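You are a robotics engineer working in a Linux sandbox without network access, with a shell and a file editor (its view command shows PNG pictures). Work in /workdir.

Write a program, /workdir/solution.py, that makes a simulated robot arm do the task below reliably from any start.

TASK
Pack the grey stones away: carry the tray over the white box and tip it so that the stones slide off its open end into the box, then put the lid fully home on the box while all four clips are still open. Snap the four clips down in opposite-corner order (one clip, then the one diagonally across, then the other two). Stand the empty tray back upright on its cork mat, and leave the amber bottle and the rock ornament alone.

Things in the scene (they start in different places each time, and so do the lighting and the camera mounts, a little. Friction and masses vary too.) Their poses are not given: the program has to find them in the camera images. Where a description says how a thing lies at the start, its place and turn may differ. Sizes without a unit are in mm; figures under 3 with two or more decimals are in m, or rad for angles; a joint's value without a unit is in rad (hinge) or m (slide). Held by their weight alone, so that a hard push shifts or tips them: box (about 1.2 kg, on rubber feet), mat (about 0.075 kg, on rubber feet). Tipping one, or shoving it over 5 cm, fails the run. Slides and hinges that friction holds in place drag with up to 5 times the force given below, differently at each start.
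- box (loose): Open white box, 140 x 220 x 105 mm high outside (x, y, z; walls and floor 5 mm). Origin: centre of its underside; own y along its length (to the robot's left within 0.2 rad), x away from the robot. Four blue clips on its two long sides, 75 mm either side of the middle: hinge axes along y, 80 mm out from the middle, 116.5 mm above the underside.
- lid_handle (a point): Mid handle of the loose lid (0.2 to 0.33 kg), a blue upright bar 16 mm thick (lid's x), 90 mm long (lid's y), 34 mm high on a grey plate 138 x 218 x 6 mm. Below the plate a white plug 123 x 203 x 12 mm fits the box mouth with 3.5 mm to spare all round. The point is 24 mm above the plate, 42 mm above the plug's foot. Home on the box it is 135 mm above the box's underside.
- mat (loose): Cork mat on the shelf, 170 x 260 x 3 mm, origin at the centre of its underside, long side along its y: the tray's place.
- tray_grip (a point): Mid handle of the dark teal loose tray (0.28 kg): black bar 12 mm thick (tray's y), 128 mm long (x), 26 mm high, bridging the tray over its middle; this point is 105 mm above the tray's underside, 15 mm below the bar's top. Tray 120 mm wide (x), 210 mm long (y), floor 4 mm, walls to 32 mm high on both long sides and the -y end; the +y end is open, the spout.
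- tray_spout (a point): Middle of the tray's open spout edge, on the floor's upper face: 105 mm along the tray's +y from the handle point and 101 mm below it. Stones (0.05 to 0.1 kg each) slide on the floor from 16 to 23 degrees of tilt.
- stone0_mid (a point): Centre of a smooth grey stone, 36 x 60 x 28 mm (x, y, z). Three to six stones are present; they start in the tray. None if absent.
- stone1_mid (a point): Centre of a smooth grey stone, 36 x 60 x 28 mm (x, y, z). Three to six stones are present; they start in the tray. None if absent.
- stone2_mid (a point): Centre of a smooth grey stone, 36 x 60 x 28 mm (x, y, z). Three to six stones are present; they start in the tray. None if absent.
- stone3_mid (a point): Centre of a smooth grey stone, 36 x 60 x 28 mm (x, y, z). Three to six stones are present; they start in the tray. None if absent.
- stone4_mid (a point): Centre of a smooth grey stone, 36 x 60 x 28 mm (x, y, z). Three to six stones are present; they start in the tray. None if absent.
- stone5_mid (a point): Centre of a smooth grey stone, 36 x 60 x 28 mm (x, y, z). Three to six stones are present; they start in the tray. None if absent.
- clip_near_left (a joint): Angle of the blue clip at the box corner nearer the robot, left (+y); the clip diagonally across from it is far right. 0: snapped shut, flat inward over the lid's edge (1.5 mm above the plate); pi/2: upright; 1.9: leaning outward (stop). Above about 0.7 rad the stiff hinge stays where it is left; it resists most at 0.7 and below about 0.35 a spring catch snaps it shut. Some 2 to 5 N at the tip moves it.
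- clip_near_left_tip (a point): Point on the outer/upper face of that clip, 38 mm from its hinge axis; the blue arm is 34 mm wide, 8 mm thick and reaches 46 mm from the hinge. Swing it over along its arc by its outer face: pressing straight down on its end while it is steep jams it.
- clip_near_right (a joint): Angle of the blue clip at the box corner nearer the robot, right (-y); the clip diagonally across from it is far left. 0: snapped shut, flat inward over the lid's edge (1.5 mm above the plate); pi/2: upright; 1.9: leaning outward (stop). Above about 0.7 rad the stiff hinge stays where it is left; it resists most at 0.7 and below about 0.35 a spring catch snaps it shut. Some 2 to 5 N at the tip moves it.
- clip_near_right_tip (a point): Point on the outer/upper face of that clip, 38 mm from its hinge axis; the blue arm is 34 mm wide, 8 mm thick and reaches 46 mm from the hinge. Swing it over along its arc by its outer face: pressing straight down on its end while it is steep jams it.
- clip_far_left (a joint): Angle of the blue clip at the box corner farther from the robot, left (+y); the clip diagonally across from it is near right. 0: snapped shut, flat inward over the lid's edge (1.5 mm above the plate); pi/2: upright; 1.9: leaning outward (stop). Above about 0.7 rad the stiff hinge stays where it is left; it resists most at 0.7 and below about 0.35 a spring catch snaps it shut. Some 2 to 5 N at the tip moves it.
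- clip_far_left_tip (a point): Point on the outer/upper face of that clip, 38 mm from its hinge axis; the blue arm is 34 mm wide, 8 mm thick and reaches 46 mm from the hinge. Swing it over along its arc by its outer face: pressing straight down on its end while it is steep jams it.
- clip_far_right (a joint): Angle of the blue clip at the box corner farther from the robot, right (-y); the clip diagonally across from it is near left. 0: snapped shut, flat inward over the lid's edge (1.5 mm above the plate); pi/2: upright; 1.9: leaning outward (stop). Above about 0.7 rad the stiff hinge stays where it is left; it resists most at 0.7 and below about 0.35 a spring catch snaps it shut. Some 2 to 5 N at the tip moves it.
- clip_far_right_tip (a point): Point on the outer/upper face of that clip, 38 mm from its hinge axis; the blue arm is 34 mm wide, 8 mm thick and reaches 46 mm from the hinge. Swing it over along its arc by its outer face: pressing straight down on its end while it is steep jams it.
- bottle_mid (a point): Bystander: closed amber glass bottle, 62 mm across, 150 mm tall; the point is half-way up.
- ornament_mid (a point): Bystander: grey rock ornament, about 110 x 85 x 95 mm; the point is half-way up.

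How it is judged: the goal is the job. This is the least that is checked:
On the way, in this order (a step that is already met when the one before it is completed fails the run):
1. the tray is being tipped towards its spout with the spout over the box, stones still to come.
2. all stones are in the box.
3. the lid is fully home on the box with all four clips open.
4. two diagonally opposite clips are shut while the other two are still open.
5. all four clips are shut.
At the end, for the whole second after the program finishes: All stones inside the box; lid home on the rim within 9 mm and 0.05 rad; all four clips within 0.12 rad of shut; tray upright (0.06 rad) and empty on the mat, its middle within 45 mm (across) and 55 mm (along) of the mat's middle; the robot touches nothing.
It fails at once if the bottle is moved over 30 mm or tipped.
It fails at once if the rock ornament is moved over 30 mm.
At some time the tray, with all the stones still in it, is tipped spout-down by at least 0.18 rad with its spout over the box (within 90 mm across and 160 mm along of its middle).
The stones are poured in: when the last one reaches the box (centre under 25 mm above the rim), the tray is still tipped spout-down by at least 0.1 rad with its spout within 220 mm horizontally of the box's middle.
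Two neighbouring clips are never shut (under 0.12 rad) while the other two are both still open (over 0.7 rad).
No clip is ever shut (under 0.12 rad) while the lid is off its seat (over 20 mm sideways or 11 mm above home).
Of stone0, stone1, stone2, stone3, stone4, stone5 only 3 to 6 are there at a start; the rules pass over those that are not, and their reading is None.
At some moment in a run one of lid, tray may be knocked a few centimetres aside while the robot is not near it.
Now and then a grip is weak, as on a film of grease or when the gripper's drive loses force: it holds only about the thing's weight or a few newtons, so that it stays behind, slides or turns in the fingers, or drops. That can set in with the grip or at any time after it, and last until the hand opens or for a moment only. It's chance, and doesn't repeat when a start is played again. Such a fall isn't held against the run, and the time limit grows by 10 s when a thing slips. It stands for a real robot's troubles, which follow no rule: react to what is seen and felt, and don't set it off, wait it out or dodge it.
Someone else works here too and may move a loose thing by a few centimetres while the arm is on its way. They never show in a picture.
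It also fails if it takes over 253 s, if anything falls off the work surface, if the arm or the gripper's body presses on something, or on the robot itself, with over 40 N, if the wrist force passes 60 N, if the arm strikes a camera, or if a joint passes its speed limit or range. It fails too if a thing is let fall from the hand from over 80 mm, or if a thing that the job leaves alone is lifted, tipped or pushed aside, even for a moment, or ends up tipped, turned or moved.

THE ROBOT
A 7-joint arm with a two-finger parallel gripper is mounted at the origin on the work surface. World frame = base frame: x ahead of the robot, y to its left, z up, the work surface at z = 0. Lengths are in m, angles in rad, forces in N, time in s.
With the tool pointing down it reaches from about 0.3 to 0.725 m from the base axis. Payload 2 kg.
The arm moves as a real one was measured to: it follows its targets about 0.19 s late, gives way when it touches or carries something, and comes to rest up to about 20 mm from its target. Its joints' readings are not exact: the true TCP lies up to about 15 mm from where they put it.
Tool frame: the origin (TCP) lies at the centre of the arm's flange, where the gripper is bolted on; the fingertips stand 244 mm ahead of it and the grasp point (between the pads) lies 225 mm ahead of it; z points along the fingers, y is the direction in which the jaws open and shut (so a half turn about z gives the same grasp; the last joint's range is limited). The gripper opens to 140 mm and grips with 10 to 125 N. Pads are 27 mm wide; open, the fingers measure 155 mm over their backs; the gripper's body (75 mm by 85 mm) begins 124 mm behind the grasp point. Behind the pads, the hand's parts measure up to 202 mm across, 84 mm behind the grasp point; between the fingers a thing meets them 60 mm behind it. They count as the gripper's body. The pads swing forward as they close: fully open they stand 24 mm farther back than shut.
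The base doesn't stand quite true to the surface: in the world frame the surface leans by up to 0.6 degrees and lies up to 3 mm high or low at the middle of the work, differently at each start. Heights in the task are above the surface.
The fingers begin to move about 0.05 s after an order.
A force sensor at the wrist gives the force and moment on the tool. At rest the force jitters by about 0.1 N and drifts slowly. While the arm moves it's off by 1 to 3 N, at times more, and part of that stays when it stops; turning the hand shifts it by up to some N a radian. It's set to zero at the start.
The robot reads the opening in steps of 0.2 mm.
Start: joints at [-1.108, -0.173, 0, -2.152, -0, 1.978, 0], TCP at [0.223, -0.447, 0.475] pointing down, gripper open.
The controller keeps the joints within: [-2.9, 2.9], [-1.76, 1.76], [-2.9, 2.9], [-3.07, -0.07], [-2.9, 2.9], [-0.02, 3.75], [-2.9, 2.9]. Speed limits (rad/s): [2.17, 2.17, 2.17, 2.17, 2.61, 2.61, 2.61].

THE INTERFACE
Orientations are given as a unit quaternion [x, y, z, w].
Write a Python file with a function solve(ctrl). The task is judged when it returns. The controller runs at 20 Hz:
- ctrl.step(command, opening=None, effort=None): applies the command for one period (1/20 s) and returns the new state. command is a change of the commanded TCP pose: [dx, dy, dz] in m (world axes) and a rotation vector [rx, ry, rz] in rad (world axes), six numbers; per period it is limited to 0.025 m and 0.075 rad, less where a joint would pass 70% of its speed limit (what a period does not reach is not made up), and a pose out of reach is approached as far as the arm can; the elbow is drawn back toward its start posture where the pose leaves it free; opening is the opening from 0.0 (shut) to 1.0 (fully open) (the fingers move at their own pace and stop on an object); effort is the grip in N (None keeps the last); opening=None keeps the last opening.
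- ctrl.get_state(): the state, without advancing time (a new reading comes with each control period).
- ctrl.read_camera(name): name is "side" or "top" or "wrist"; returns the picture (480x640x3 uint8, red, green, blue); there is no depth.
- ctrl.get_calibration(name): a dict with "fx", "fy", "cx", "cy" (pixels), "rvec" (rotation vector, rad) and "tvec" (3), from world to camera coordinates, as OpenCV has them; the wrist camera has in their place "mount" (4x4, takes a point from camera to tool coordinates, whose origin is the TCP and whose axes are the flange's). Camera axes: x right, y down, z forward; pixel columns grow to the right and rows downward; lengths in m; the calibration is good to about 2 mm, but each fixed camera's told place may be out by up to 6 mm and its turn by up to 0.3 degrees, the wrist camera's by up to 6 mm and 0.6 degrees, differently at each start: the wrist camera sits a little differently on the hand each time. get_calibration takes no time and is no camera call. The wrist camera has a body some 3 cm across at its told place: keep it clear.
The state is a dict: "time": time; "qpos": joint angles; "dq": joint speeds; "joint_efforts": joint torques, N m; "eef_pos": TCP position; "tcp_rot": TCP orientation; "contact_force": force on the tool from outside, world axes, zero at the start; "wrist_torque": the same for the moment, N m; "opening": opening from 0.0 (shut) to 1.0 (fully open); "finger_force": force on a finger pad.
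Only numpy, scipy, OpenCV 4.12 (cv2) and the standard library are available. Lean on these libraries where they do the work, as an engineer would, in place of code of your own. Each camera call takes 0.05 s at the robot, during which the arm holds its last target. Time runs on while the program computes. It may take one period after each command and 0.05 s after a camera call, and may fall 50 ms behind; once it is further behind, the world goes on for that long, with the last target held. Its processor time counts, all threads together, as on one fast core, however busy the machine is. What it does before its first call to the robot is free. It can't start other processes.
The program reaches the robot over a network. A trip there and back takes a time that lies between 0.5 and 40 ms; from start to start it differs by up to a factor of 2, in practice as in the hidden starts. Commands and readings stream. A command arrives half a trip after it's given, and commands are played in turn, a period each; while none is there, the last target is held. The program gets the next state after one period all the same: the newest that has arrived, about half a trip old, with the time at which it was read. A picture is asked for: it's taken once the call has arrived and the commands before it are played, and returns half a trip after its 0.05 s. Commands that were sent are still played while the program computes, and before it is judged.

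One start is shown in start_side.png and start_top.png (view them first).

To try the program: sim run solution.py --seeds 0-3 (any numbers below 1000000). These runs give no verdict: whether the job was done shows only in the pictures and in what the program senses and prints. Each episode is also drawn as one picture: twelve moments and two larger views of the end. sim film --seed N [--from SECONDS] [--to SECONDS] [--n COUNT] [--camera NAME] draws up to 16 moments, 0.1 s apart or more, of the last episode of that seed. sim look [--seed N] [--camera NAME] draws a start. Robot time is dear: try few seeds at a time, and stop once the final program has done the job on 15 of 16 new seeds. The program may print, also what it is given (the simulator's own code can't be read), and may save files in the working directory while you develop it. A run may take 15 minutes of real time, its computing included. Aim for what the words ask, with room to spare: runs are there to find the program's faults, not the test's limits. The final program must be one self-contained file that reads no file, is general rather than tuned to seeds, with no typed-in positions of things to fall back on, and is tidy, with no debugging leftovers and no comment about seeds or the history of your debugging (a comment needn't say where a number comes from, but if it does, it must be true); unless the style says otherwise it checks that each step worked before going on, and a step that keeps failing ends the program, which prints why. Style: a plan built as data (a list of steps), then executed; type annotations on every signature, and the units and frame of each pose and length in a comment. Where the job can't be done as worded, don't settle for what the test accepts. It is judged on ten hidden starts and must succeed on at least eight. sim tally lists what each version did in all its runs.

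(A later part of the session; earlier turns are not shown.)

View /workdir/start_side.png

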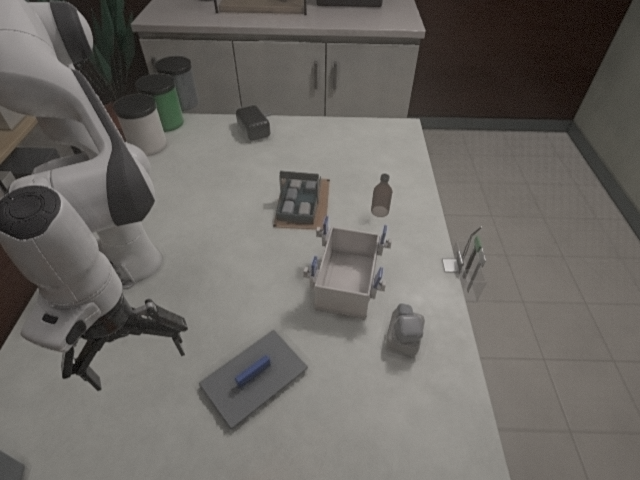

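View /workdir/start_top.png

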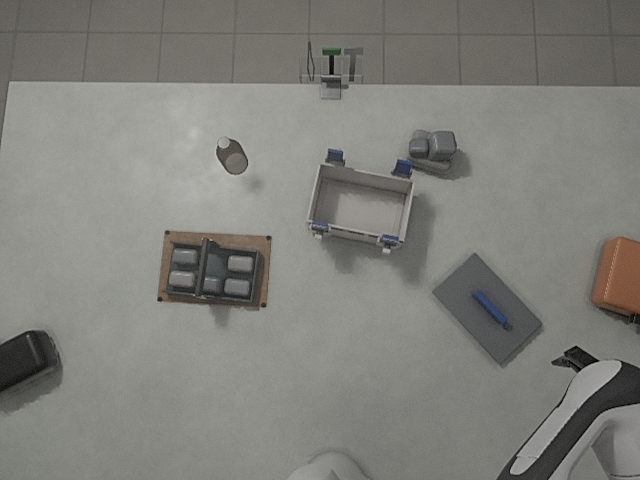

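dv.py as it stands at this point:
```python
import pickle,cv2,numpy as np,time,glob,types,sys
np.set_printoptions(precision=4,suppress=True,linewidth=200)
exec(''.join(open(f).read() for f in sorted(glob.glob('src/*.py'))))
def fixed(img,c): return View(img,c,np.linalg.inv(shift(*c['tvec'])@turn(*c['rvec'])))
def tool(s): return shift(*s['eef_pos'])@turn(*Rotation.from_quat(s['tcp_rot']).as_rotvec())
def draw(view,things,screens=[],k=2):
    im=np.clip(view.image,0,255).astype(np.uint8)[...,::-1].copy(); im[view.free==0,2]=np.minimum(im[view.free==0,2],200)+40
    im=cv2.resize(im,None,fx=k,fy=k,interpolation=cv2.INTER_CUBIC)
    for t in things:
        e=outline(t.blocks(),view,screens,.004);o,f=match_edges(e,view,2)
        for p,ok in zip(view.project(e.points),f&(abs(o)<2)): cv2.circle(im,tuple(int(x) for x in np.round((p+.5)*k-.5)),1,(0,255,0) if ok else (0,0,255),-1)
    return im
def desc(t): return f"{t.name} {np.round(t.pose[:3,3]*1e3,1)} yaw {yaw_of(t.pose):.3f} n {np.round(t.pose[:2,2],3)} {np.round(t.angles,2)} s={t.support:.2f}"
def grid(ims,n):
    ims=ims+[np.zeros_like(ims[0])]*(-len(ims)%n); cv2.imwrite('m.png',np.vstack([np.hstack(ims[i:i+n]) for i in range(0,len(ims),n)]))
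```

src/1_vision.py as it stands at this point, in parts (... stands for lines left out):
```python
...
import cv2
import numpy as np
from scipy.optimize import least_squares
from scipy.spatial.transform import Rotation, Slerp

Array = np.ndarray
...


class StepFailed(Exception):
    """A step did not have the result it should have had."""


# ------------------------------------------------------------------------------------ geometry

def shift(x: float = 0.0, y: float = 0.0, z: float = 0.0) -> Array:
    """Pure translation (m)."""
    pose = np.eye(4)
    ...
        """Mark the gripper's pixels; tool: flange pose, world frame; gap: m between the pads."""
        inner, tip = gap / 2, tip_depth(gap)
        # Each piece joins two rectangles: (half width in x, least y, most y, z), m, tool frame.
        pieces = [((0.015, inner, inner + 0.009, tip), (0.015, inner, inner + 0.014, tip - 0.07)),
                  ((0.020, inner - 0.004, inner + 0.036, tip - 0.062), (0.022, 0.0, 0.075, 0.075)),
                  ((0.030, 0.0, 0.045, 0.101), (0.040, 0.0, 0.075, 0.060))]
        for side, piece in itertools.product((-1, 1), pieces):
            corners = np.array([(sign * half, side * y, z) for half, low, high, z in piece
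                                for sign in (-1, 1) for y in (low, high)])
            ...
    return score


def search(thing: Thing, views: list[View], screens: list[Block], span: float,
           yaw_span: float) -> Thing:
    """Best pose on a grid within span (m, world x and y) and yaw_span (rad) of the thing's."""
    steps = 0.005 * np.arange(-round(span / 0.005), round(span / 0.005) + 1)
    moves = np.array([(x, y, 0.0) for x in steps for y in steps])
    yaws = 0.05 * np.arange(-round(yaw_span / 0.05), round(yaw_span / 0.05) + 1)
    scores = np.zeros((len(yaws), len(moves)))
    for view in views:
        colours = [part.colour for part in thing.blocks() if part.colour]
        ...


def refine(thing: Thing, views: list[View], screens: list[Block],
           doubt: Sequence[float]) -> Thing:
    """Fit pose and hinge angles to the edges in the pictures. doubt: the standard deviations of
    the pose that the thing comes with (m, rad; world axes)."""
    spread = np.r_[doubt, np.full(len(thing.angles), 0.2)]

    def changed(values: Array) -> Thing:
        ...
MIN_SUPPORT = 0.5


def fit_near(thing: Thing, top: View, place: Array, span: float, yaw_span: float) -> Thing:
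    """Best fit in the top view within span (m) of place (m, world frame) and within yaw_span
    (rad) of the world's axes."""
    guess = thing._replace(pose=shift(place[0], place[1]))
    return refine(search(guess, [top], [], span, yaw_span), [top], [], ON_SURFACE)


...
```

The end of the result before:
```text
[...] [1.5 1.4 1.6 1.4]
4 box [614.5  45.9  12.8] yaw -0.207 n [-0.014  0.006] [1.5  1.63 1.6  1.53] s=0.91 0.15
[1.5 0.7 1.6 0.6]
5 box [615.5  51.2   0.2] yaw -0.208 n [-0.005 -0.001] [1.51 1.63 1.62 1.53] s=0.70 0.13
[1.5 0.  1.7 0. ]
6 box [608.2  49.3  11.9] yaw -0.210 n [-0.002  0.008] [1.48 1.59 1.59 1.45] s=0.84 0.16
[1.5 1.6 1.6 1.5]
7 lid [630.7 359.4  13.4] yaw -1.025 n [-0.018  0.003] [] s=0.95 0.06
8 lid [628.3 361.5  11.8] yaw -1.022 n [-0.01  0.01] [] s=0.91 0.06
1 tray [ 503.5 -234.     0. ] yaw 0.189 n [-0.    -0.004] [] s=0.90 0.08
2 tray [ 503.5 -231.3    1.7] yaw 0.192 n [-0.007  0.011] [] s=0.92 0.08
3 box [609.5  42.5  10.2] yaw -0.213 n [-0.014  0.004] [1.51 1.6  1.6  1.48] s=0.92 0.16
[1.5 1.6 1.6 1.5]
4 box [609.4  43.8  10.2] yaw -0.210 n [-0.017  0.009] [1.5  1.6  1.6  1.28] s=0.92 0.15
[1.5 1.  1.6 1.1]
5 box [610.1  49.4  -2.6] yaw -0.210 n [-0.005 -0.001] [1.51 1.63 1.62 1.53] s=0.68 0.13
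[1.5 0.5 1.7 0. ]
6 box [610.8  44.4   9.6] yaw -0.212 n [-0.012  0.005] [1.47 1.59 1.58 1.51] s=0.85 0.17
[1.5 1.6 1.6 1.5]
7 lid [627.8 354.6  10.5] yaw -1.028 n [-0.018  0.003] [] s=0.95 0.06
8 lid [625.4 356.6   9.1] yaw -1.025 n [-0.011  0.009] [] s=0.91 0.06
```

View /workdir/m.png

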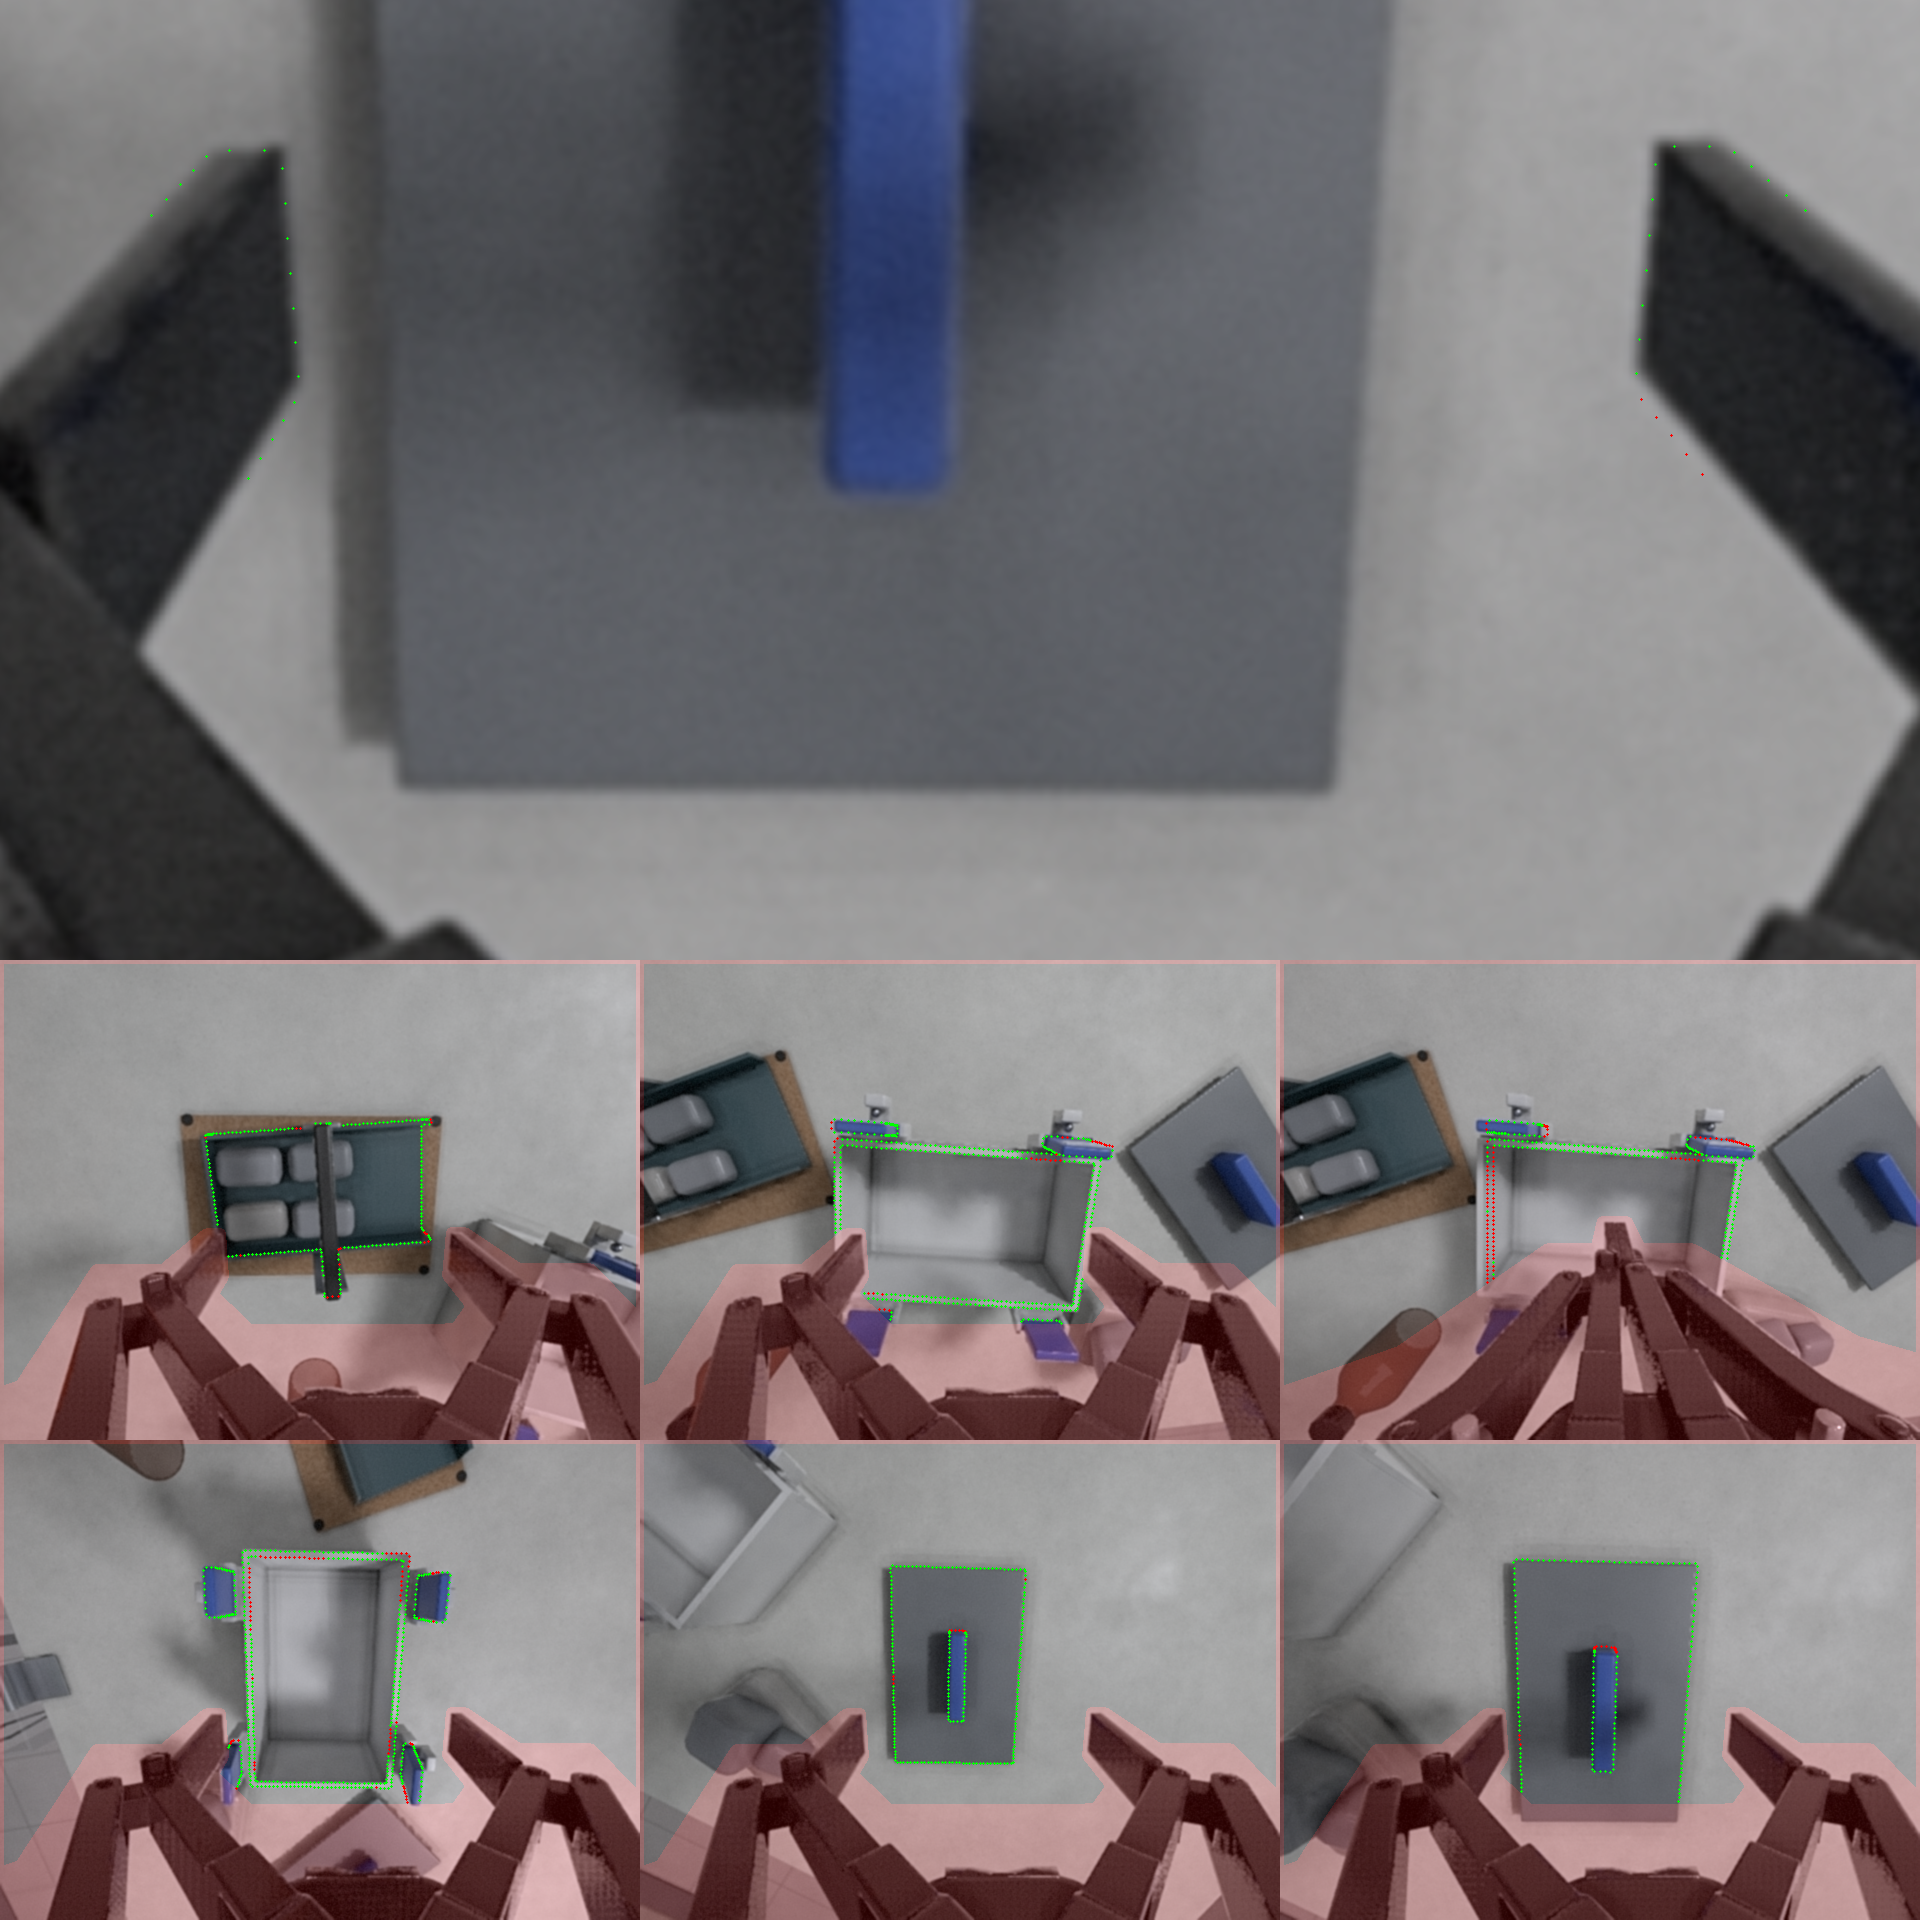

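```bash
cd /workdir; python3 - <<'E'
s=open('src/1_vision.py').read()
s=s.replace("import Rotation, Slerp","import Rotation")
s=s.replace('''        pieces = [((0.015, inner, inner + 0.009, tip), (0.015, inner, inner + 0.014, tip - 0.07)),
                  ((0.020, inner - 0.004, inner + 0.036, tip - 0.062), (0.022, 0.0, 0.075, 0.075)),
                  ((0.030, 0.0, 0.045, 0.101), (0.040, 0.0, 0.075, 0.060))]
''','''        knuckle = (0.016, inner, inner + 0.028, tip - 0.078)
        pieces = [((0.014, inner, inner + 0.008, tip), (0.014, inner, inner + 0.012, tip - 0.07)),
                  (knuckle, (0.018, 0.006, 0.068, 0.080)),
                  ((0.018, 0.0, 0.040, 0.090), (0.030, 0.0, 0.060, 0.060))]
''')
s=s.replace('''           yaw_span: float) -> Thing:
    """Best pose on a grid within span (m, world x and y) and yaw_span (rad) of the thing's."""
    steps = 0.005 * np.arange(-round(span / 0.005), round(span / 0.005) + 1)
    moves = np.array([(x, y, 0.0) for x in steps for y in steps])
    yaws = 0.05 * np.arange(-round(yaw_span / 0.05), round(yaw_span / 0.05) + 1)
''','''           yaw_span: float, height_span: float = 0.0) -> Thing:
    """Best pose on a grid about the thing's: within span (m, world x and y), yaw_span (rad) and
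    height_span (m, world z)."""
    across, yaws = grid(span, 0.005), grid(yaw_span, 0.05)
    moves = np.array(list(itertools.product(across, across, grid(height_span, 0.005))))
''')
s=s.replace('''def search(''','''def grid(span: float, pitch: float) -> Array:
    """Values pitch apart from -span to span."""
    return pitch * np.arange(-round(span / pitch), round(span / pitch) + 1)


def search(''')
s=s.replace('''           doubt: Sequence[float]) -> Thing:
    """Fit pose and hinge angles to the edges in the pictures. doubt: the standard deviations of
    the pose that the thing comes with (m, rad; world axes)."""
    spread = np.r_[doubt, np.full(len(thing.angles), 0.2)]''','''           doubt: Sequence[float], angle_doubt: float = 0.2) -> Thing:
    """Fit pose and hinge angles to the edges in the pictures. The doubts are the standard
    deviations of the pose (m, rad; world axes) and the angles (rad) that the thing comes with."""
    spread = np.r_[doubt, np.full(len(thing.angles), angle_doubt)]''')
s=s.replace('''    """A step did not have the result it should have had."""
''','''    """A step did not have the result it should have had."""

    def __init__(self, reason: str, go_back_to: str | None = None) -> None:
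        super().__init__(reason)
        self.go_back_to = go_back_to  # name of an earlier step whose work has to be done again
''')
open('src/1_vision.py','w').write(s)
s=open('dv.py').read().replace('def grid(','def montage(');open('dv.py','w').write(s)
E
cat > src/2_arm.py <<'E'


# ----------------------------------------------------------------------------------------- arm

PERIOD = 0.05  # s
LAG_PERIODS = 4  # by which the arm follows its targets
DOWN = turn(x=np.pi)  # hand orientation: fingers down, jaws along the world's y
TRIM_LIMIT = np.array([0.04, 0.04, 0.04, 0.12, 0.12, 0.12])  # m, rad; world axes
TRIM_DEAD_BAND = np.array([0.0003, 0.0003, 0.0003, 0.001, 0.001, 0.001])  # m, rad; world axes
BUMP_FORCE = 22.0  # N of change during one move that nothing in the job explains


def hand_down(place: Sequence[float], yaw: float) -> Array:
    """Hand pose with the grasp point at place (m, world frame), fingers down, x at yaw (rad)."""
    return shift(*place) @ turn(z=yaw) @ DOWN


def blend(start: Array, end: Array, share: float) -> Array:
    """Hand pose between two others. It never turns through the half turn away from DOWN, which
    keeps the last joint within its range."""
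    first, last = difference(start, DOWN), difference(end, DOWN)
    return nudged(DOWN, first + share * (last - first))


class Arm:
    """Moves the hand along paths, and trims away the error that friction and load leave."""

    def __init__(self, ctrl: Any) -> None:
        self.ctrl = ctrl
        self.state = ctrl.get_state()
        self.sent = self.tool()  # flange pose last commanded, world frame
        self.goal = self.hand()  # where the hand should be, world frame
        self.goals = deque([self.goal] * LAG_PERIODS, maxlen=LAG_PERIODS)
        self.trim = np.zeros(6)  # added to the goal: m, rad; world axes
        self.watch: Callable[[], None] | None = None  # called every period; may raise

    def tool(self) -> Array:
        """Flange pose by the joint readings, world frame."""
        rotation = Rotation.from_quat(self.state["tcp_rot"]).as_rotvec()
        return shift(*self.state["eef_pos"]) @ turn(*rotation)

    def hand(self) -> Array:
        """Hand pose by the joint readings, world frame."""
        return self.tool() @ shift(z=GRASP_DEPTH)

    def gap(self) -> float:
        """Distance (m) between the pads."""
        return self.state["opening"] * FULL_GAP

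    def force(self) -> Array:
        """Force (N, world axes) on the tool."""
        return np.array(self.state["contact_force"])

    def tick(self, goal: Array, trim_gain: float | Array = 0.1, **grip: float) -> None:
        """Command a hand pose (world frame) for one period."""
        error = difference(self.goals[0], self.hand())
        error -= np.clip(error, -TRIM_DEAD_BAND, TRIM_DEAD_BAND)
        self.trim = np.clip(self.trim + trim_gain * error, -TRIM_LIMIT, TRIM_LIMIT)
        change = difference(nudged(goal, self.trim) @ shift(z=-GRASP_DEPTH), self.sent)
        change /= max(1.0, np.linalg.norm(change[:3]) / 0.024, np.linalg.norm(change[3:]) / 0.07)
        self.state = self.ctrl.step(change, **grip)
        self.sent = nudged(self.sent, change)
        self.goal = goal
        self.goals.append(goal)
        if self.watch:
            self.watch()

    def follow(self, path: Callable[[float], Array], duration: float) -> None:
        """Run smoothly, in duration (s), through the hand poses path(0) to path(1)."""
        count = int(np.ceil(duration / PERIOD))
        before = self.force()
        for index in range(1, count + 1):
            self.tick(path((1 - np.cos(np.pi * index / count)) / 2))
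            if np.linalg.norm(self.force() - before) > BUMP_FORCE > np.linalg.norm(before) - 5:
                self.relax()
                raise StepFailed("the hand ran into something")

    def move(self, goal: Array, speed: float = 0.22) -> None:
        """Go straight to a hand pose (world frame) at a mean speed (m/s)."""
        change = difference(goal, DOWN) - difference(self.goal, DOWN)
        duration = max(np.linalg.norm(change[:3]) / speed, np.linalg.norm(change[3:]) / 0.8)
        self.follow(partial(blend, self.goal, goal), duration + 0.3)

    def settle(self, within: float = 0.003, patience: float = 2.0) -> None:
        """Wait up to patience (s) for the hand to rest no more than within (m) from its goal."""
        for index in range(round(patience / PERIOD)):
            before = self.hand()
            self.tick(self.goal, 0.14)
            error = difference(self.goal, self.hand())
            near = np.linalg.norm(error[:3]) < within and np.linalg.norm(error[3:]) < 8 * within
            still = np.linalg.norm(difference(self.hand(), before)[:3]) < 0.0003
            if near and still and index >= LAG_PERIODS:
                return

    def pause(self, duration: float) -> None:
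        """Hold the command as it is for duration (s)."""
        for _ in range(round(duration / PERIOD)):
            self.tick(self.goal, 0.0)

    def relax(self) -> None:
        """Make the place where the hand is its goal."""
        self.goal = self.hand()
        self.goals.extend([self.goal] * LAG_PERIODS)

    def lower(self, distance: float, push: float, speed: float = 0.03) -> bool:
        """Go down by up to distance (m) at speed (m/s); stop, and say so, once something pushes
        back with push (N)."""
        before = self.force()[2]
        sideways_only = np.array([0.1, 0.1, 0.0, 0.1, 0.1, 0.1])
        count = max(1, int(np.ceil(distance / speed / PERIOD)))
        for index in range(count + LAG_PERIODS):
            self.tick(shift(z=-distance / count * (index < count)) @ self.goal, sideways_only)
            if self.force()[2] - before > push:
                return True
        return False

    def set_gap(self, gap: float, effort: float) -> None:
        """Drive the pads to gap (m) with effort (N), and wait until they stand still."""
        for index in range(30):
            before = self.gap()
            self.tick(self.goal, 0.0, opening=gap / FULL_GAP, effort=effort)
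            if index > 3 and abs(self.gap() - before) < 0.0003:
                return
E
cat > src/3_job.py <<'E'


# ------------------------------------------------------------------------- looking and handling

CRUISE_HEIGHT = 0.235  # m, world z of the empty hand's grasp point: clear of everything
CARRY_HEIGHT = 0.190  # m above the surface for a carried thing's underside: clear of the clips
WORKING_GAP = 0.070  # m between the pads on the way to a handle or a clip
GRIP_EFFORT = 80.0  # N
CLIP_SHUT = 0.12  # rad
CLIP_OPEN = 1.2  # rad


class Handle(NamedTuple):
    """Where a thing is held."""
    grasp: Array  # hand pose in the thing's frame
    thickness: float  # m
    clearance: float  # m above the grasp at which the fingertips are well over the handle


HANDLES = {"tray": Handle(hand_down((0, 0, 0.098), 0.0), 0.012, 0.060),
           "lid": Handle(hand_down((0, 0, 0.043), np.pi / 2), 0.016, 0.050)}


class Cell:
    """The robot, and what it knows about the things around it."""

    def __init__(self, ctrl: Any) -> None:
        self.ctrl = ctrl
        self.arm = Arm(ctrl)
        self.mount = np.array(ctrl.get_calibration("wrist")["mount"])  # camera pose, tool frame
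        self.things: dict[str, Thing] = {}
        self.held: str | None = None
        self.in_hand = np.eye(4)  # pose of the held thing in the hand frame
        self.taken_from = np.eye(4)  # hand pose at which it was gripped, world frame

    def fixed_view(self, name: str) -> View:
        """A new picture from the top or the side camera."""
        calibration = self.ctrl.get_calibration(name)
        pose = np.linalg.inv(shift(*calibration["tvec"]) @ turn(*calibration["rvec"]))
        return View(self.ctrl.read_camera(name), calibration, pose)

    def wrist_view(self) -> View:
        """A new picture from the wrist camera."""
        picture = self.ctrl.read_camera("wrist")
        self.arm.state = self.ctrl.get_state()
        view = View(picture, self.ctrl.get_calibration("wrist"), self.arm.tool() @ self.mount)
        view.mask_gripper(self.arm.tool(), self.arm.gap())
        return view

    def screens(self, *names: str) -> list[Block]:
        """The blocks of the named things, as they hide others."""
        return [part for name in names for part in self.things[name].blocks()]

    def locate(self, name: str, view: View, hidden_by: Sequence[str] = (),
               span: float = 0.08) -> Thing:
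        """Find a thing anew in a wrist view, within span (m) of where it was last seen."""
        screens = self.screens(*hidden_by)
        rough = search(self.things[name], [view], screens, span, 5 * span)
        rough = search(rough._replace(pose=upright(rough.pose)), [view], screens, 0.015, 0.05, 0.02)
        self.things[name] = best_fit([refine(rough, [view], screens, NEAR_HAND)], name)
        return self.things[name]

    def look_at_held(self) -> View:
        """Measure how the held thing lies in the hand; gives the wrist view it used."""
        view = self.wrist_view()
        guess = self.things[self.held]._replace(pose=self.arm.hand() @ self.in_hand)
        thing = refine(guess, [view], [], IN_HAND)
        slide = difference(thing.pose, guess.pose)
        if (thing.support < MIN_SUPPORT or np.linalg.norm(slide[:3]) > 0.012
                or np.linalg.norm(slide[3:]) > 0.1):
            raise StepFailed(f"the {self.held} has slipped in the fingers")
        self.things[self.held] = thing
        self.in_hand = np.linalg.inv(self.arm.hand()) @ thing.pose
        return view

    def feel_grip(self) -> None:
        """Fail if the fingers no longer squeeze the handle."""
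        thin = self.arm.gap() < HANDLES[self.held].thickness / 2
        if thin or self.arm.state["finger_force"] < GRIP_EFFORT / 5:
            self.arm.watch = None
            raise StepFailed(f"the grip on the {self.held} has given way")

    def hand_for(self, pose: Array) -> Array:
        """Hand pose that puts the held thing at pose (both world frame)."""
        return pose @ np.linalg.inv(self.in_hand)


def facing(hand: Array, yaw: float) -> Array:
    """The hand pose or its half turn about the fingers, whichever heads nearer to yaw (rad)."""
    return hand if np.cos(yaw_of(hand) - yaw) >= 0 else hand @ turn(z=np.pi)


def at_height(pose: Array, height: float) -> Array:
    """The pose moved up or down to world z = height (m)."""
    return shift(z=height - pose[2, 3]) @ pose


def travel(cell: Cell, goal: Array) -> None:
    """Take the empty hand to a pose (world frame), rising clear of everything first."""
    arm = cell.arm
    if arm.goal[2, 3] < CRUISE_HEIGHT - 0.02:
        arm.move(at_height(arm.goal, CRUISE_HEIGHT - 0.02))
    arm.move(goal)
    arm.settle(0.006)


def grasp_pose(thing: Thing, yaw: float) -> Array:
    """Hand pose (world frame) on a thing's handle, heading as near to yaw (rad) as it can."""
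    return facing(thing.pose @ HANDLES[thing.name].grasp, yaw)


def hover_over(cell: Cell, name: str) -> View:
    """Bring the empty hand above the tray or the lid and find it; gives the wrist view."""
    thing = cell.things[name]
    bearing = np.arctan2(thing.pose[1, 3], thing.pose[0, 3])
    grasp = grasp_pose(thing._replace(pose=upright(thing.pose)), bearing / 2)
    travel(cell, at_height(grasp, CRUISE_HEIGHT))
    view = cell.wrist_view()
    cell.locate(name, view)
    return view


def pick_up(cell: Cell, name: str) -> None:
    """Grip a thing by its handle and lift it a little, following it if it is moved meanwhile."""
    arm, handle = cell.arm, HANDLES[name]
    hover_over(cell, name)
    arm.set_gap(WORKING_GAP, GRIP_EFFORT)
    for _ in range(4):
        grasp = grasp_pose(cell.things[name], yaw_of(arm.goal))
        arm.move(shift(z=handle.clearance) @ grasp)
        arm.settle()
        grasp = grasp_pose(cell.locate(name, cell.wrist_view()), yaw_of(arm.goal))
        arm.move(shift(z=handle.clearance) @ grasp)
        arm.settle()
        blocked = arm.lower(handle.clearance, 8.0, 0.06)
        if not blocked:
            arm.settle(0.002)
            grasp = grasp_pose(cell.locate(name, cell.wrist_view(), span=0.06), yaw_of(arm.goal))
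            miss = difference(grasp, arm.hand())
            if np.linalg.norm(miss[:3]) < 0.006 and abs(miss[5]) < 0.05:
                break
        arm.move(shift(z=handle.clearance) @ arm.goal)
    else:
        raise StepFailed(f"the fingers do not get around the handle of the {name}")
    arm.set_gap(0.0, GRIP_EFFORT)
    arm.pause(0.15)
    if abs(arm.gap() - handle.thickness) > 0.005:
        raise StepFailed(f"the fingers missed the handle of the {name}")
    cell.held, cell.taken_from = name, arm.hand()
    cell.in_hand = np.linalg.inv(arm.hand()) @ cell.things[name].pose
    arm.watch = cell.feel_grip
    cell.look_at_held()
    arm.move(shift(z=0.03) @ arm.goal, 0.08)
    arm.settle(0.008)
    cell.look_at_held()


def carry(cell: Cell, pose: Array) -> View:
    """Take the held thing high above a pose on the surface (world frame); gives a view from there."""
    arm = cell.arm
    goal = cell.hand_for(shift(z=CARRY_HEIGHT) @ pose)
    arm.move(at_height(arm.goal, goal[2, 3]))
    arm.move(goal)
    arm.settle(0.005)
    return cell.look_at_held()


def let_go(cell: Cell) -> None:
    """Open the hand and draw it up."""
    arm = cell.arm
    arm.watch, cell.held = None, None
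    arm.relax()
    arm.pause(0.2)
    arm.set_gap(WORKING_GAP, GRIP_EFFORT)
    arm.move(at_height(arm.goal, max(arm.goal[2, 3], CRUISE_HEIGHT)))
    arm.tick(arm.goal, opening=1.0)


def set_down(cell: Cell, hand: Array) -> None:
    """Lower the held thing until it stands, near the hand pose (world frame), and let go."""
    arm = cell.arm
    arm.move(at_height(hand, arm.goal[2, 3]))
    arm.move(at_height(hand, min(arm.goal[2, 3], hand[2, 3] + 0.02)))
    arm.watch = None
    arm.settle()
    arm.lower(0.05, 9.0)
    let_go(cell)


def inspect_box(cell: Cell, lid_on: bool) -> View:
    """Measure the box and its clips from above, the jaws across it; gives the wrist view."""
    box = cell.things["box"]
    above = facing(upright(box.pose) @ hand_down((0, 0, CRUISE_HEIGHT), np.pi / 2),
                   yaw_of(cell.arm.goal))
    cell.arm.tick(cell.arm.goal, opening=1.0)
    travel(cell, above @ shift(x=0.055))
    view = cell.wrist_view()
    if lid_on:
        cell.locate("lid", view)
    hidden_by = ["lid"] if lid_on else []
    box = read_clips(cell.locate("box", view, hidden_by), [view], cell.screens(*hidden_by))
    cell.things["box"] = refine(box, [view], cell.screens(*hidden_by), NEAR_HAND)
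    return view


def stone_area(view: View, tray: Thing) -> float:
    """Area (m^2) of the tray's floor that a wrist view shows covered by stones."""
    pitch = 0.002  # m
    x, y = np.meshgrid(grid(0.050, pitch), grid(0.094, pitch))
    points = transform(tray.pose, np.dstack([x, y, np.full_like(x, 0.010)]))
    pixels = view.project(points)
    red, green, _ = cv2.split(cv2.blur(sample(view.image, pixels), (3, 3)))
    grey = (red > 0.92 * green) & (green > 45) & (sample(view.free, pixels) > 0)
    rays = view.rays(pixels.reshape(-1, 2))
    for part in tray.blocks()[2:]:
        grey &= np.isinf(hit_distance(part, view.pose[:3, 3], rays)).reshape(grey.shape)
    patches = cv2.morphologyEx(grey.astype(np.uint8), cv2.MORPH_OPEN, np.ones((7, 7), np.uint8),
                               borderValue=0)
    return float(patches.sum()) * pitch ** 2


def has_stones(view: View, tray: Thing) -> bool:
    """Whether a wrist view shows a stone in the tray."""
    return stone_area(view, tray) > 0.0004


# --------------------------------------------------------------------------------------- steps

def find_things(cell: Cell) -> None:
    """Find lid, box, tray and mat in the top view."""
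    top = cell.fixed_view("top")
    lid = find_lid(top)
    for thing in (lid, find_box(top, lid), *find_tray_and_mat(top)):
        cell.things[thing.name] = thing


def calibrate_wrist_camera(cell: Cell) -> None:
    """Correct the camera's mount so that the open pads appear where they are known to be."""
    arm, calibration = cell.arm, cell.ctrl.get_calibration("wrist")
    start = arm.goal
    end = upright(cell.things["box"].pose) @ hand_down((0, 0, CRUISE_HEIGHT), -np.pi / 2)
    pictures = []
    for share in (0.3, 0.6, 0.85):
        arm.move(blend(start, end, share))
        pictures.append(cell.ctrl.read_camera("wrist"))
    # Only the fingers stay dark in all of the pictures.
    view = View(np.max(pictures, axis=0), calibration, np.array(calibration["mount"]))
    pads = search(Thing("pads", open_pads_model, shift()), [view], [], 0.01, 0.0, 0.005)
    pads = best_fit([refine(pads, [view], [], (0.005, 0.005, 0.005, 0.002, 0.002, 0.006))], "pads")
    cell.mount = np.linalg.inv(pads.pose) @ view.pose


def check_clips_open(cell: Cell) -> None:
    """Measure the open box and see that no clip is in the way."""
    inspect_box(cell, lid_on=False)
    if cell.things["box"].angles.min() < CLIP_OPEN:
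        raise StepFailed("a clip is not open")


def pouring_pose(box: Thing, along: float, height: float, tilt: float) -> Array:
    """Tray pose (world frame), tipped by tilt (rad), with the spout over the box's centre line at
    y = along and z = height (m, box frame)."""
    return box.pose @ shift(0, along, height) @ turn(x=-tilt) @ np.linalg.inv(shift(*SPOUT))


# Spout's y and z (m, box frame), tilt (rad), and the time (s) taken to get there.
POUR_START = (0.0, CARRY_HEIGHT, 0.0)
POUR_PATH = [((0.000, 0.125, 0.22), 1.4), ((-0.050, 0.120, 0.46), 3.0), ((-0.055, 0.122, 0.58), 0.8)]


def pour_stones(cell: Cell) -> None:
    """Tip the tray over the box, drawing it back meanwhile so that the stones spread out."""
    arm = cell.arm

    def sweep(start: Sequence[float], end: Sequence[float], share: float) -> Array:
        between = np.add(start, share * np.subtract(end, start))
        return cell.hand_for(pouring_pose(cell.things["box"], *between))

    pick_up(cell, "tray")
    view = carry(cell, pouring_pose(cell.things["box"], -0.02, 0.0, 0.0))
    cell.locate("box", view, ["tray"])
    arm.move(sweep(POUR_START, POUR_START, 0.0))
    here = POUR_START
    for there, duration in POUR_PATH:
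        arm.follow(partial(sweep, here, there), duration)
        here = there
    arm.pause(0.6)
    stones_left = has_stones(cell.look_at_held(), cell.things["tray"])
    arm.follow(partial(sweep, here, POUR_START), 1.6)
    if stones_left:
        raise StepFailed("stones are still in the tray")


def stand_tray_on_mat(cell: Cell) -> None:
    """Put the tray in the middle of the mat, unless it is seen to stand there."""
    for _ in range(3):
        if cell.held is None:
            view = hover_over(cell, "tray")
            mat = cell.locate("mat", view, ["tray"])
            offset = np.linalg.inv(mat.pose) @ cell.things["tray"].pose
            if np.abs(offset[:2, 3]).max() < 0.02 and abs(yaw_of(offset)) < 0.2:
                return
            pick_up(cell, "tray")
        view = carry(cell, upright(cell.things["mat"].pose) @ shift(x=0.05))
        mat = cell.locate("mat", view, ["tray"])
        set_down(cell, cell.hand_for(upright(mat.pose) @ shift(z=MAT_THICKNESS)))
    raise StepFailed("the tray does not stay in the middle of the mat")


def lid_home(cell: Cell, above: float = 0.0) -> Array:
    """Lid pose (world frame) when home on the box, or that much (m) above home."""
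    home = cell.things["box"].pose @ shift(z=RIM_HEIGHT - PLUG_HEIGHT + above)
    return facing(home, yaw_of(cell.things["lid"].pose))


def check_lid_home(cell: Cell) -> None:
    """Measure the closed box and its clips, and see that the lid lies flat on its seat."""
    view = inspect_box(cell, lid_on=True)
    lid = refine(cell.things["lid"], [view], cell.screens("box")[:len(CLIP_NAMES)], IN_HAND)
    offset = np.linalg.inv(lid_home(cell)) @ lid.pose
    print("DBG lid offset", np.round(offset[:3, 3] * 1e3, 1), np.round(offset[:2, 2], 3), np.round(cell.things["box"].angles, 2))
    if np.abs(offset[:2, 3]).max() > 0.007 or offset[2, 3] > 0.006 or tilt_of(offset) > 0.04:
        raise StepFailed("the lid is not home", go_back_to="put the lid on")


def put_lid_on(cell: Cell) -> None:
    """Lower the lid between the open clips and feel its plug into the mouth of the box."""
    arm = cell.arm
    pick_up(cell, "lid")
    box = cell.things["box"]
    beside = facing(upright(box.pose) @ shift(x=-0.13), yaw_of(cell.things["lid"].pose))
    beside = shift(*(0.04 * cell.hand_for(beside)[:3, 0])) @ beside
    cell.locate("box", carry(cell, beside), ["lid"])
    arm.move(cell.hand_for(lid_home(cell, 0.085)))
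    arm.move(cell.hand_for(lid_home(cell, 0.070)))
    arm.settle(0.0015)
    if arm.lower(0.048, 5.0, 0.04):
        raise StepFailed("the lid does not pass between the clips")
    arm.settle(0.002)
    view = cell.look_at_held()
    box = refine(cell.things["box"], [view], cell.screens("lid"), (0.003, 0.003, 0.001, 0.001, 0.001, 0.005), 0.02)
    cell.things["box"] = best_fit([box], "box")
    arm.move(cell.hand_for(lid_home(cell, 0.02)))
    arm.settle(0.001)
    arm.lower(0.045, 10.0, 0.02)
    arm.pause(0.2)
    offset = np.linalg.inv(lid_home(cell)) @ arm.hand() @ cell.in_hand
    print("DBG seated", np.round(offset[:3, 3] * 1e3, 1), np.round(offset[:2, 2], 3))
    cell.things["lid"] = cell.things["lid"]._replace(pose=arm.hand() @ cell.in_hand)
    let_go(cell)
    check_lid_home(cell)


def shut_clip(name: str, cell: Cell) -> None:
    """Straddle a clip and swing it over along its arc with the tip of the outer finger."""
    arm, index = cell.arm, CLIP_NAMES.index(name)
    box = cell.things["box"]
    inward = -CLIP_SIDES[name][0]
    tip_ahead = tip_depth(WORKING_GAP) - GRASP_DEPTH

    def touching(angle: float, stand_off: float = 0.0) -> Array:
        """Hand pose with the fingertip stand_off (m) outside the clip's face at angle (rad)."""
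        x, y, z = transform(clip_frame(name, angle), np.array([0.035, 0.0, 0.004]))
        place = (x + inward * (WORKING_GAP / 2 - stand_off), y, z + tip_ahead)
        return facing(box.pose @ hand_down(place, np.pi / 2), yaw_of(arm.goal))

    def swing(share: float) -> Array:
        return touching(box.angles[index] + share * (0.1 - box.angles[index]))

    start = touching(box.angles[index], 0.012)
    arm.tick(arm.goal, opening=WORKING_GAP / FULL_GAP, effort=GRIP_EFFORT)
    arm.move(at_height(start, box.pose[2, 3] + 0.195))
    arm.settle()
    if arm.lower(arm.goal[2, 3] - start[2, 3], 6.0, 0.05):
        raise StepFailed(f"the finger landed on the {name} clip")
    arm.move(swing(0.0), 0.04)
    arm.follow(swing, 2.5)
    arm.pause(0.3)
    arm.relax()
    arm.move(at_height(arm.goal, CRUISE_HEIGHT - 0.02))
    cell.things["box"] = box._replace(angles=np.where(np.arange(4) == index, 0.0, box.angles))
    check_lid_home(cell)
    if cell.things["box"].angles[index] > 0.3:
        raise StepFailed(f"the {name} clip is not shut")


def recover(cell: Cell) -> None:
    """After a failure, put back what is still held and get the open hand clear of everything."""
    arm = cell.arm
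    arm.watch = None
    if cell.held and arm.gap() > HANDLES[cell.held].thickness / 2:
        set_down(cell, cell.taken_from)
    else:
        let_go(cell)


# ---------------------------------------------------------------------------------------- plan

class Step(NamedTuple):
    """A part of the job. Its action checks its own result and raises StepFailed if it is wrong."""
    name: str
    action: Callable[[Cell], None]
    tries: int = 3


PLAN = [
    Step("find the things", find_things),
    Step("calibrate the wrist camera", calibrate_wrist_camera),
    Step("measure the open box", check_clips_open),
    Step("pour the stones", pour_stones),
    Step("stand the tray on its mat", stand_tray_on_mat),
    Step("measure the filled box", check_clips_open),
    Step("put the lid on", put_lid_on),
    *(Step(f"shut the {name} clip", partial(shut_clip, name)) for name in CLIP_NAMES),
    Step("see that the tray is still on its mat", stand_tray_on_mat),
]


def solve(ctrl: Any) -> None:
    """Work through the plan, repeating what fails until a step has used up its tries."""
    cell = Cell(ctrl)
    names = [step.name for step in PLAN]
    failures = dict.fromkeys(names, 0)
    index = 0
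    while index < len(PLAN):
        step = PLAN[index]
        try:
            step.action(cell)
            print(f"{cell.arm.state['time']:5.1f} s  done: {step.name}")
            index += 1
        except StepFailed as failure:
            print(f"{cell.arm.state['time']:5.1f} s  failed: {step.name}: {failure}")
            failures[step.name] += 1
            recover(cell)
            if failures[step.name] >= step.tries:
                print(f"Giving up: could not {step.name} in {step.tries} tries: {failure}")
                return
            index = names.index(failure.go_back_to or step.name)
    print("The job is done.")
E
cat > shim.py <<'E'


import pickle as _pk, traceback as _tb, inspect as _ins
_solve=solve; _refine=refine; _REC=dict(log=[],shots=[],fits=[],out=[]); _C=[None]
_ci=Cell.__init__
def _i(self,c): _ci(self,c); _C[0]=self
Cell.__init__=_i
_vi=View.__init__
def _v(self,p,c,pose): _vi(self,p,c,pose); self.id=len(_REC['shots']); _REC['shots'].append(dict(img=p,cal=c,pose=pose,state=_C[0].arm.state))
View.__init__=_v
def refine(t,v,s,*a,**k):
    r=_refine(t,v,s,*a,**k); v0=v[0] if isinstance(v,list) else v; _REC['fits'].append((v0.id,r.name,r.pose,r.angles,r.support,[tuple(b) for b in s])); return r
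class _W:
    def __init__(s,c): s.c=c
    def __getattr__(s,n): return getattr(s.c,n)
    def step(s,*a,**k):
        r=s.c.step(*a,**k); A=_C[0].arm; _REC['log'].append((r,A.goal,A.trim)); return r
def solve(ctrl):
    try: _solve(_W(ctrl))
    except Exception: print(_tb.format_exc()[-900:])
    finally:
        k='%d'%(abs(ctrl.get_calibration('top')['tvec'][0])*1e7); print('KEY',k)
        _pk.dump(_REC,open(f'data/run_{k}.pkl','wb'))
E
cat > go.sh <<'E'
#!/bin/bash
cat src/*.py shim.py $2 > dev.py
sim run dev.py --seeds $1 > last.txt 2>&1
python3 - <<'P'
import re,os
t=open('last.txt').read();print(t)
for b in re.split(r'(?m)^(?=seed \d+: )',t):
    m=re.match(r'seed (\d+): ',b);k=re.search(r'KEY (\d+)',b)
    if m and k and os.path.exists(f'data/run_{k[1]}.pkl'): os.rename(f'data/run_{k[1]}.pkl',f'data/r{m[1]}.pkl')
P
E
chmod +x go.sh
cat >> dv.py <<'E'
MODELS=dict(box=box_model,lid=lid_model,tray=tray_model,mat=mat_model,pads=open_pads_model)
def load(n): return pickle.load(open(f'data/r{n}.pkl','rb'))
def vw(R,i):
    s=R['shots'][i];v=View(s['img'],s['cal'],s['pose'])
    if 'mount' in s['cal'] and abs(s['pose'][2,3])>.1: v.mask_gripper(tool(s['state']),s['state']['opening']*.14)
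    return v
def th(f): return Thing(f[1],MODELS.get(f[1]) or globals()[f[1]+'_model'],f[2],f[3],f[4])
E
cat > show.py <<'E'
from dv import *
R=load(sys.argv[1]);ids=[int(a) for a in sys.argv[2:]]
if not ids:
    for f in R['fits']:
        if f[0]: print(f[0],round(R['shots'][f[0]]['state']['time'],1),desc(th(f)))
ims=[]
for i in ids:
    v=vw(R,i);fs={f[1]:f for f in R['fits'] if f[0]==i};im=draw(v,[],k=1)
    for f in fs.values():
        j=draw(v,[th(f)],[Block(*b) for b in f[5]],k=1);m=(j==(0,255,0)).all(2)|(j==(0,0,255)).all(2);im[m]=j[m]
    cv2.putText(im,f"{i} t={R['shots'][i]['state']['time']:.1f}",(8,24),0,.7,(0,255,255),2);ims.append(im)
if ims: montage(ims,min(3,len(ims)))
E
cat > tr.py <<'E'
from dv import *
R=load(sys.argv[1]);a,b=float(sys.argv[2]),float(sys.argv[3]);n=int(sys.argv[4]) if len(sys.argv)>4 else 2
L=R['log']
for i in range(4,len(L),n):
    s,g,t=L[i]
    if a<=s['time']<=b:
        h=tool(s)@shift(z=.225);e=difference(h,L[i-3][1])
        print(f"{s['time']:.2f}",np.round(h[:3,3]*1e3,1),'e',np.round(e*1e3).astype(int),'tr',np.round(t*1e3).astype(int),'F',s['contact_force'].round(1),'M',s['wrist_torque'].round(2),f"{s['opening']*140:.1f} {s['finger_force']:.0f}")
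E
./go.sh 0; python3 show.py 0
```

```text
seed 0: ran (60.14 s, 3.78 s of it while the program computed)
  peaks (forces smoothed over 0.04 s; joint_speed as a share of its limit): {'wrist_N': 8.35, 'joint_speed': 0.53}; upsets: ['lid knocked at 44.5 s']
  printed:
      0.0 s  done: find the things
      5.0 s  done: calibrate the wrist camera
      7.7 s  done: measure the open box
     42.7 s  done: pour the stones
     53.1 s  failed: stand the tray on its mat: the tray cannot be made out in the pictures
     55.8 s  failed: stand the tray on its mat: the tray cannot be made out in the pictures
     57.6 s  failed: stand the tray on its mat: the tray cannot be made out in the pictures
    Giving up: could not stand the tray on its mat in 3 tries: the tray cannot be made out in the pictures
    KEY 214526
seed 0 drawn, picture: /workdir/pics/film_16_0.png
1 run

1 5.0 pads [ 4.8 -2.5 -2.8] yaw -0.003 n [-0.  0.] [] s=0.87
2 7.7 box [608.3  43.5   8.7] yaw -0.213 n [-0.    0.01] [1.47 1.66 1.58 1.48] s=0.82
2 7.7 box [608.3  43.1   8.7] yaw -0.213 n [-0.     0.015] [1.48 1.6  1.57 1.49] s=0.84
3 11.3 tray [ 504.8 -233.3    0.6] yaw 0.186 n [-0.003  0.011] [] s=0.93
4 14.4 tray [ 505.  -230.7    2.9] yaw 0.189 n [-0.004  0.008] [] s=0.95
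5 17.3 tray [ 505.3 -231.2   10.5] yaw 0.191 n [-0.005  0.018] [] s=0.88
6 19.7 tray [ 505.1 -231.5    3.7] yaw 0.188 n [-0.005  0.014] [] s=0.94
7 22.6 tray [ 505.7 -231.3   10.7] yaw 0.189 n [-0.007  0.02 ] [] s=0.88
8 25.5 tray [ 505.5 -231.4    3.8] yaw 0.190 n [-0.004  0.01 ] [] s=0.96
9 28.2 tray [ 505.5 -231.5   10.6] yaw 0.194 n [-0.006  0.018] [] s=0.87
10 28.9 tray [ 506. -233.   11.] yaw 0.187 n [-0.013  0.018] [] s=0.94
11 30.4 tray [ 505.9 -231.6   43.8] yaw 0.187 n [-0.033  0.008] [] s=0.97
12 34.6 tray [578.2 -80.9 196.4] yaw -0.210 n [0.009 0.02 ] [] s=0.96
12 34.6 box [609.9  38.9   5.6] yaw -0.215 n [-0.009  0.007] [1.49 1.6  1.59 1.5 ] s=0.89
13 41.1 tray [ 579.4 -102.5  181.6] yaw -0.218 n [0.11  0.542] [] s=0.98
14 45.4 tray [ 570.1 -218.2  188.4] yaw 0.141 n [-0.008 -0.007] [] s=0.96
14 45.4 mat [ 518.9 -242.8    5.2] yaw 0.109 n [0. 0.] [] s=0.92
15 53.1 tray [ 529.7 -205.6  167. ] yaw 0.107 n [0.002 0.001] [] s=0.26
16 55.8 tray [ 529.1 -203.4  172.1] yaw 0.082 n [0.005 0.004] [] s=0.27
17 57.6 tray [ 529.1 -203.   173.2] yaw 0.078 n [0.003 0.001] [] s=0.26
```

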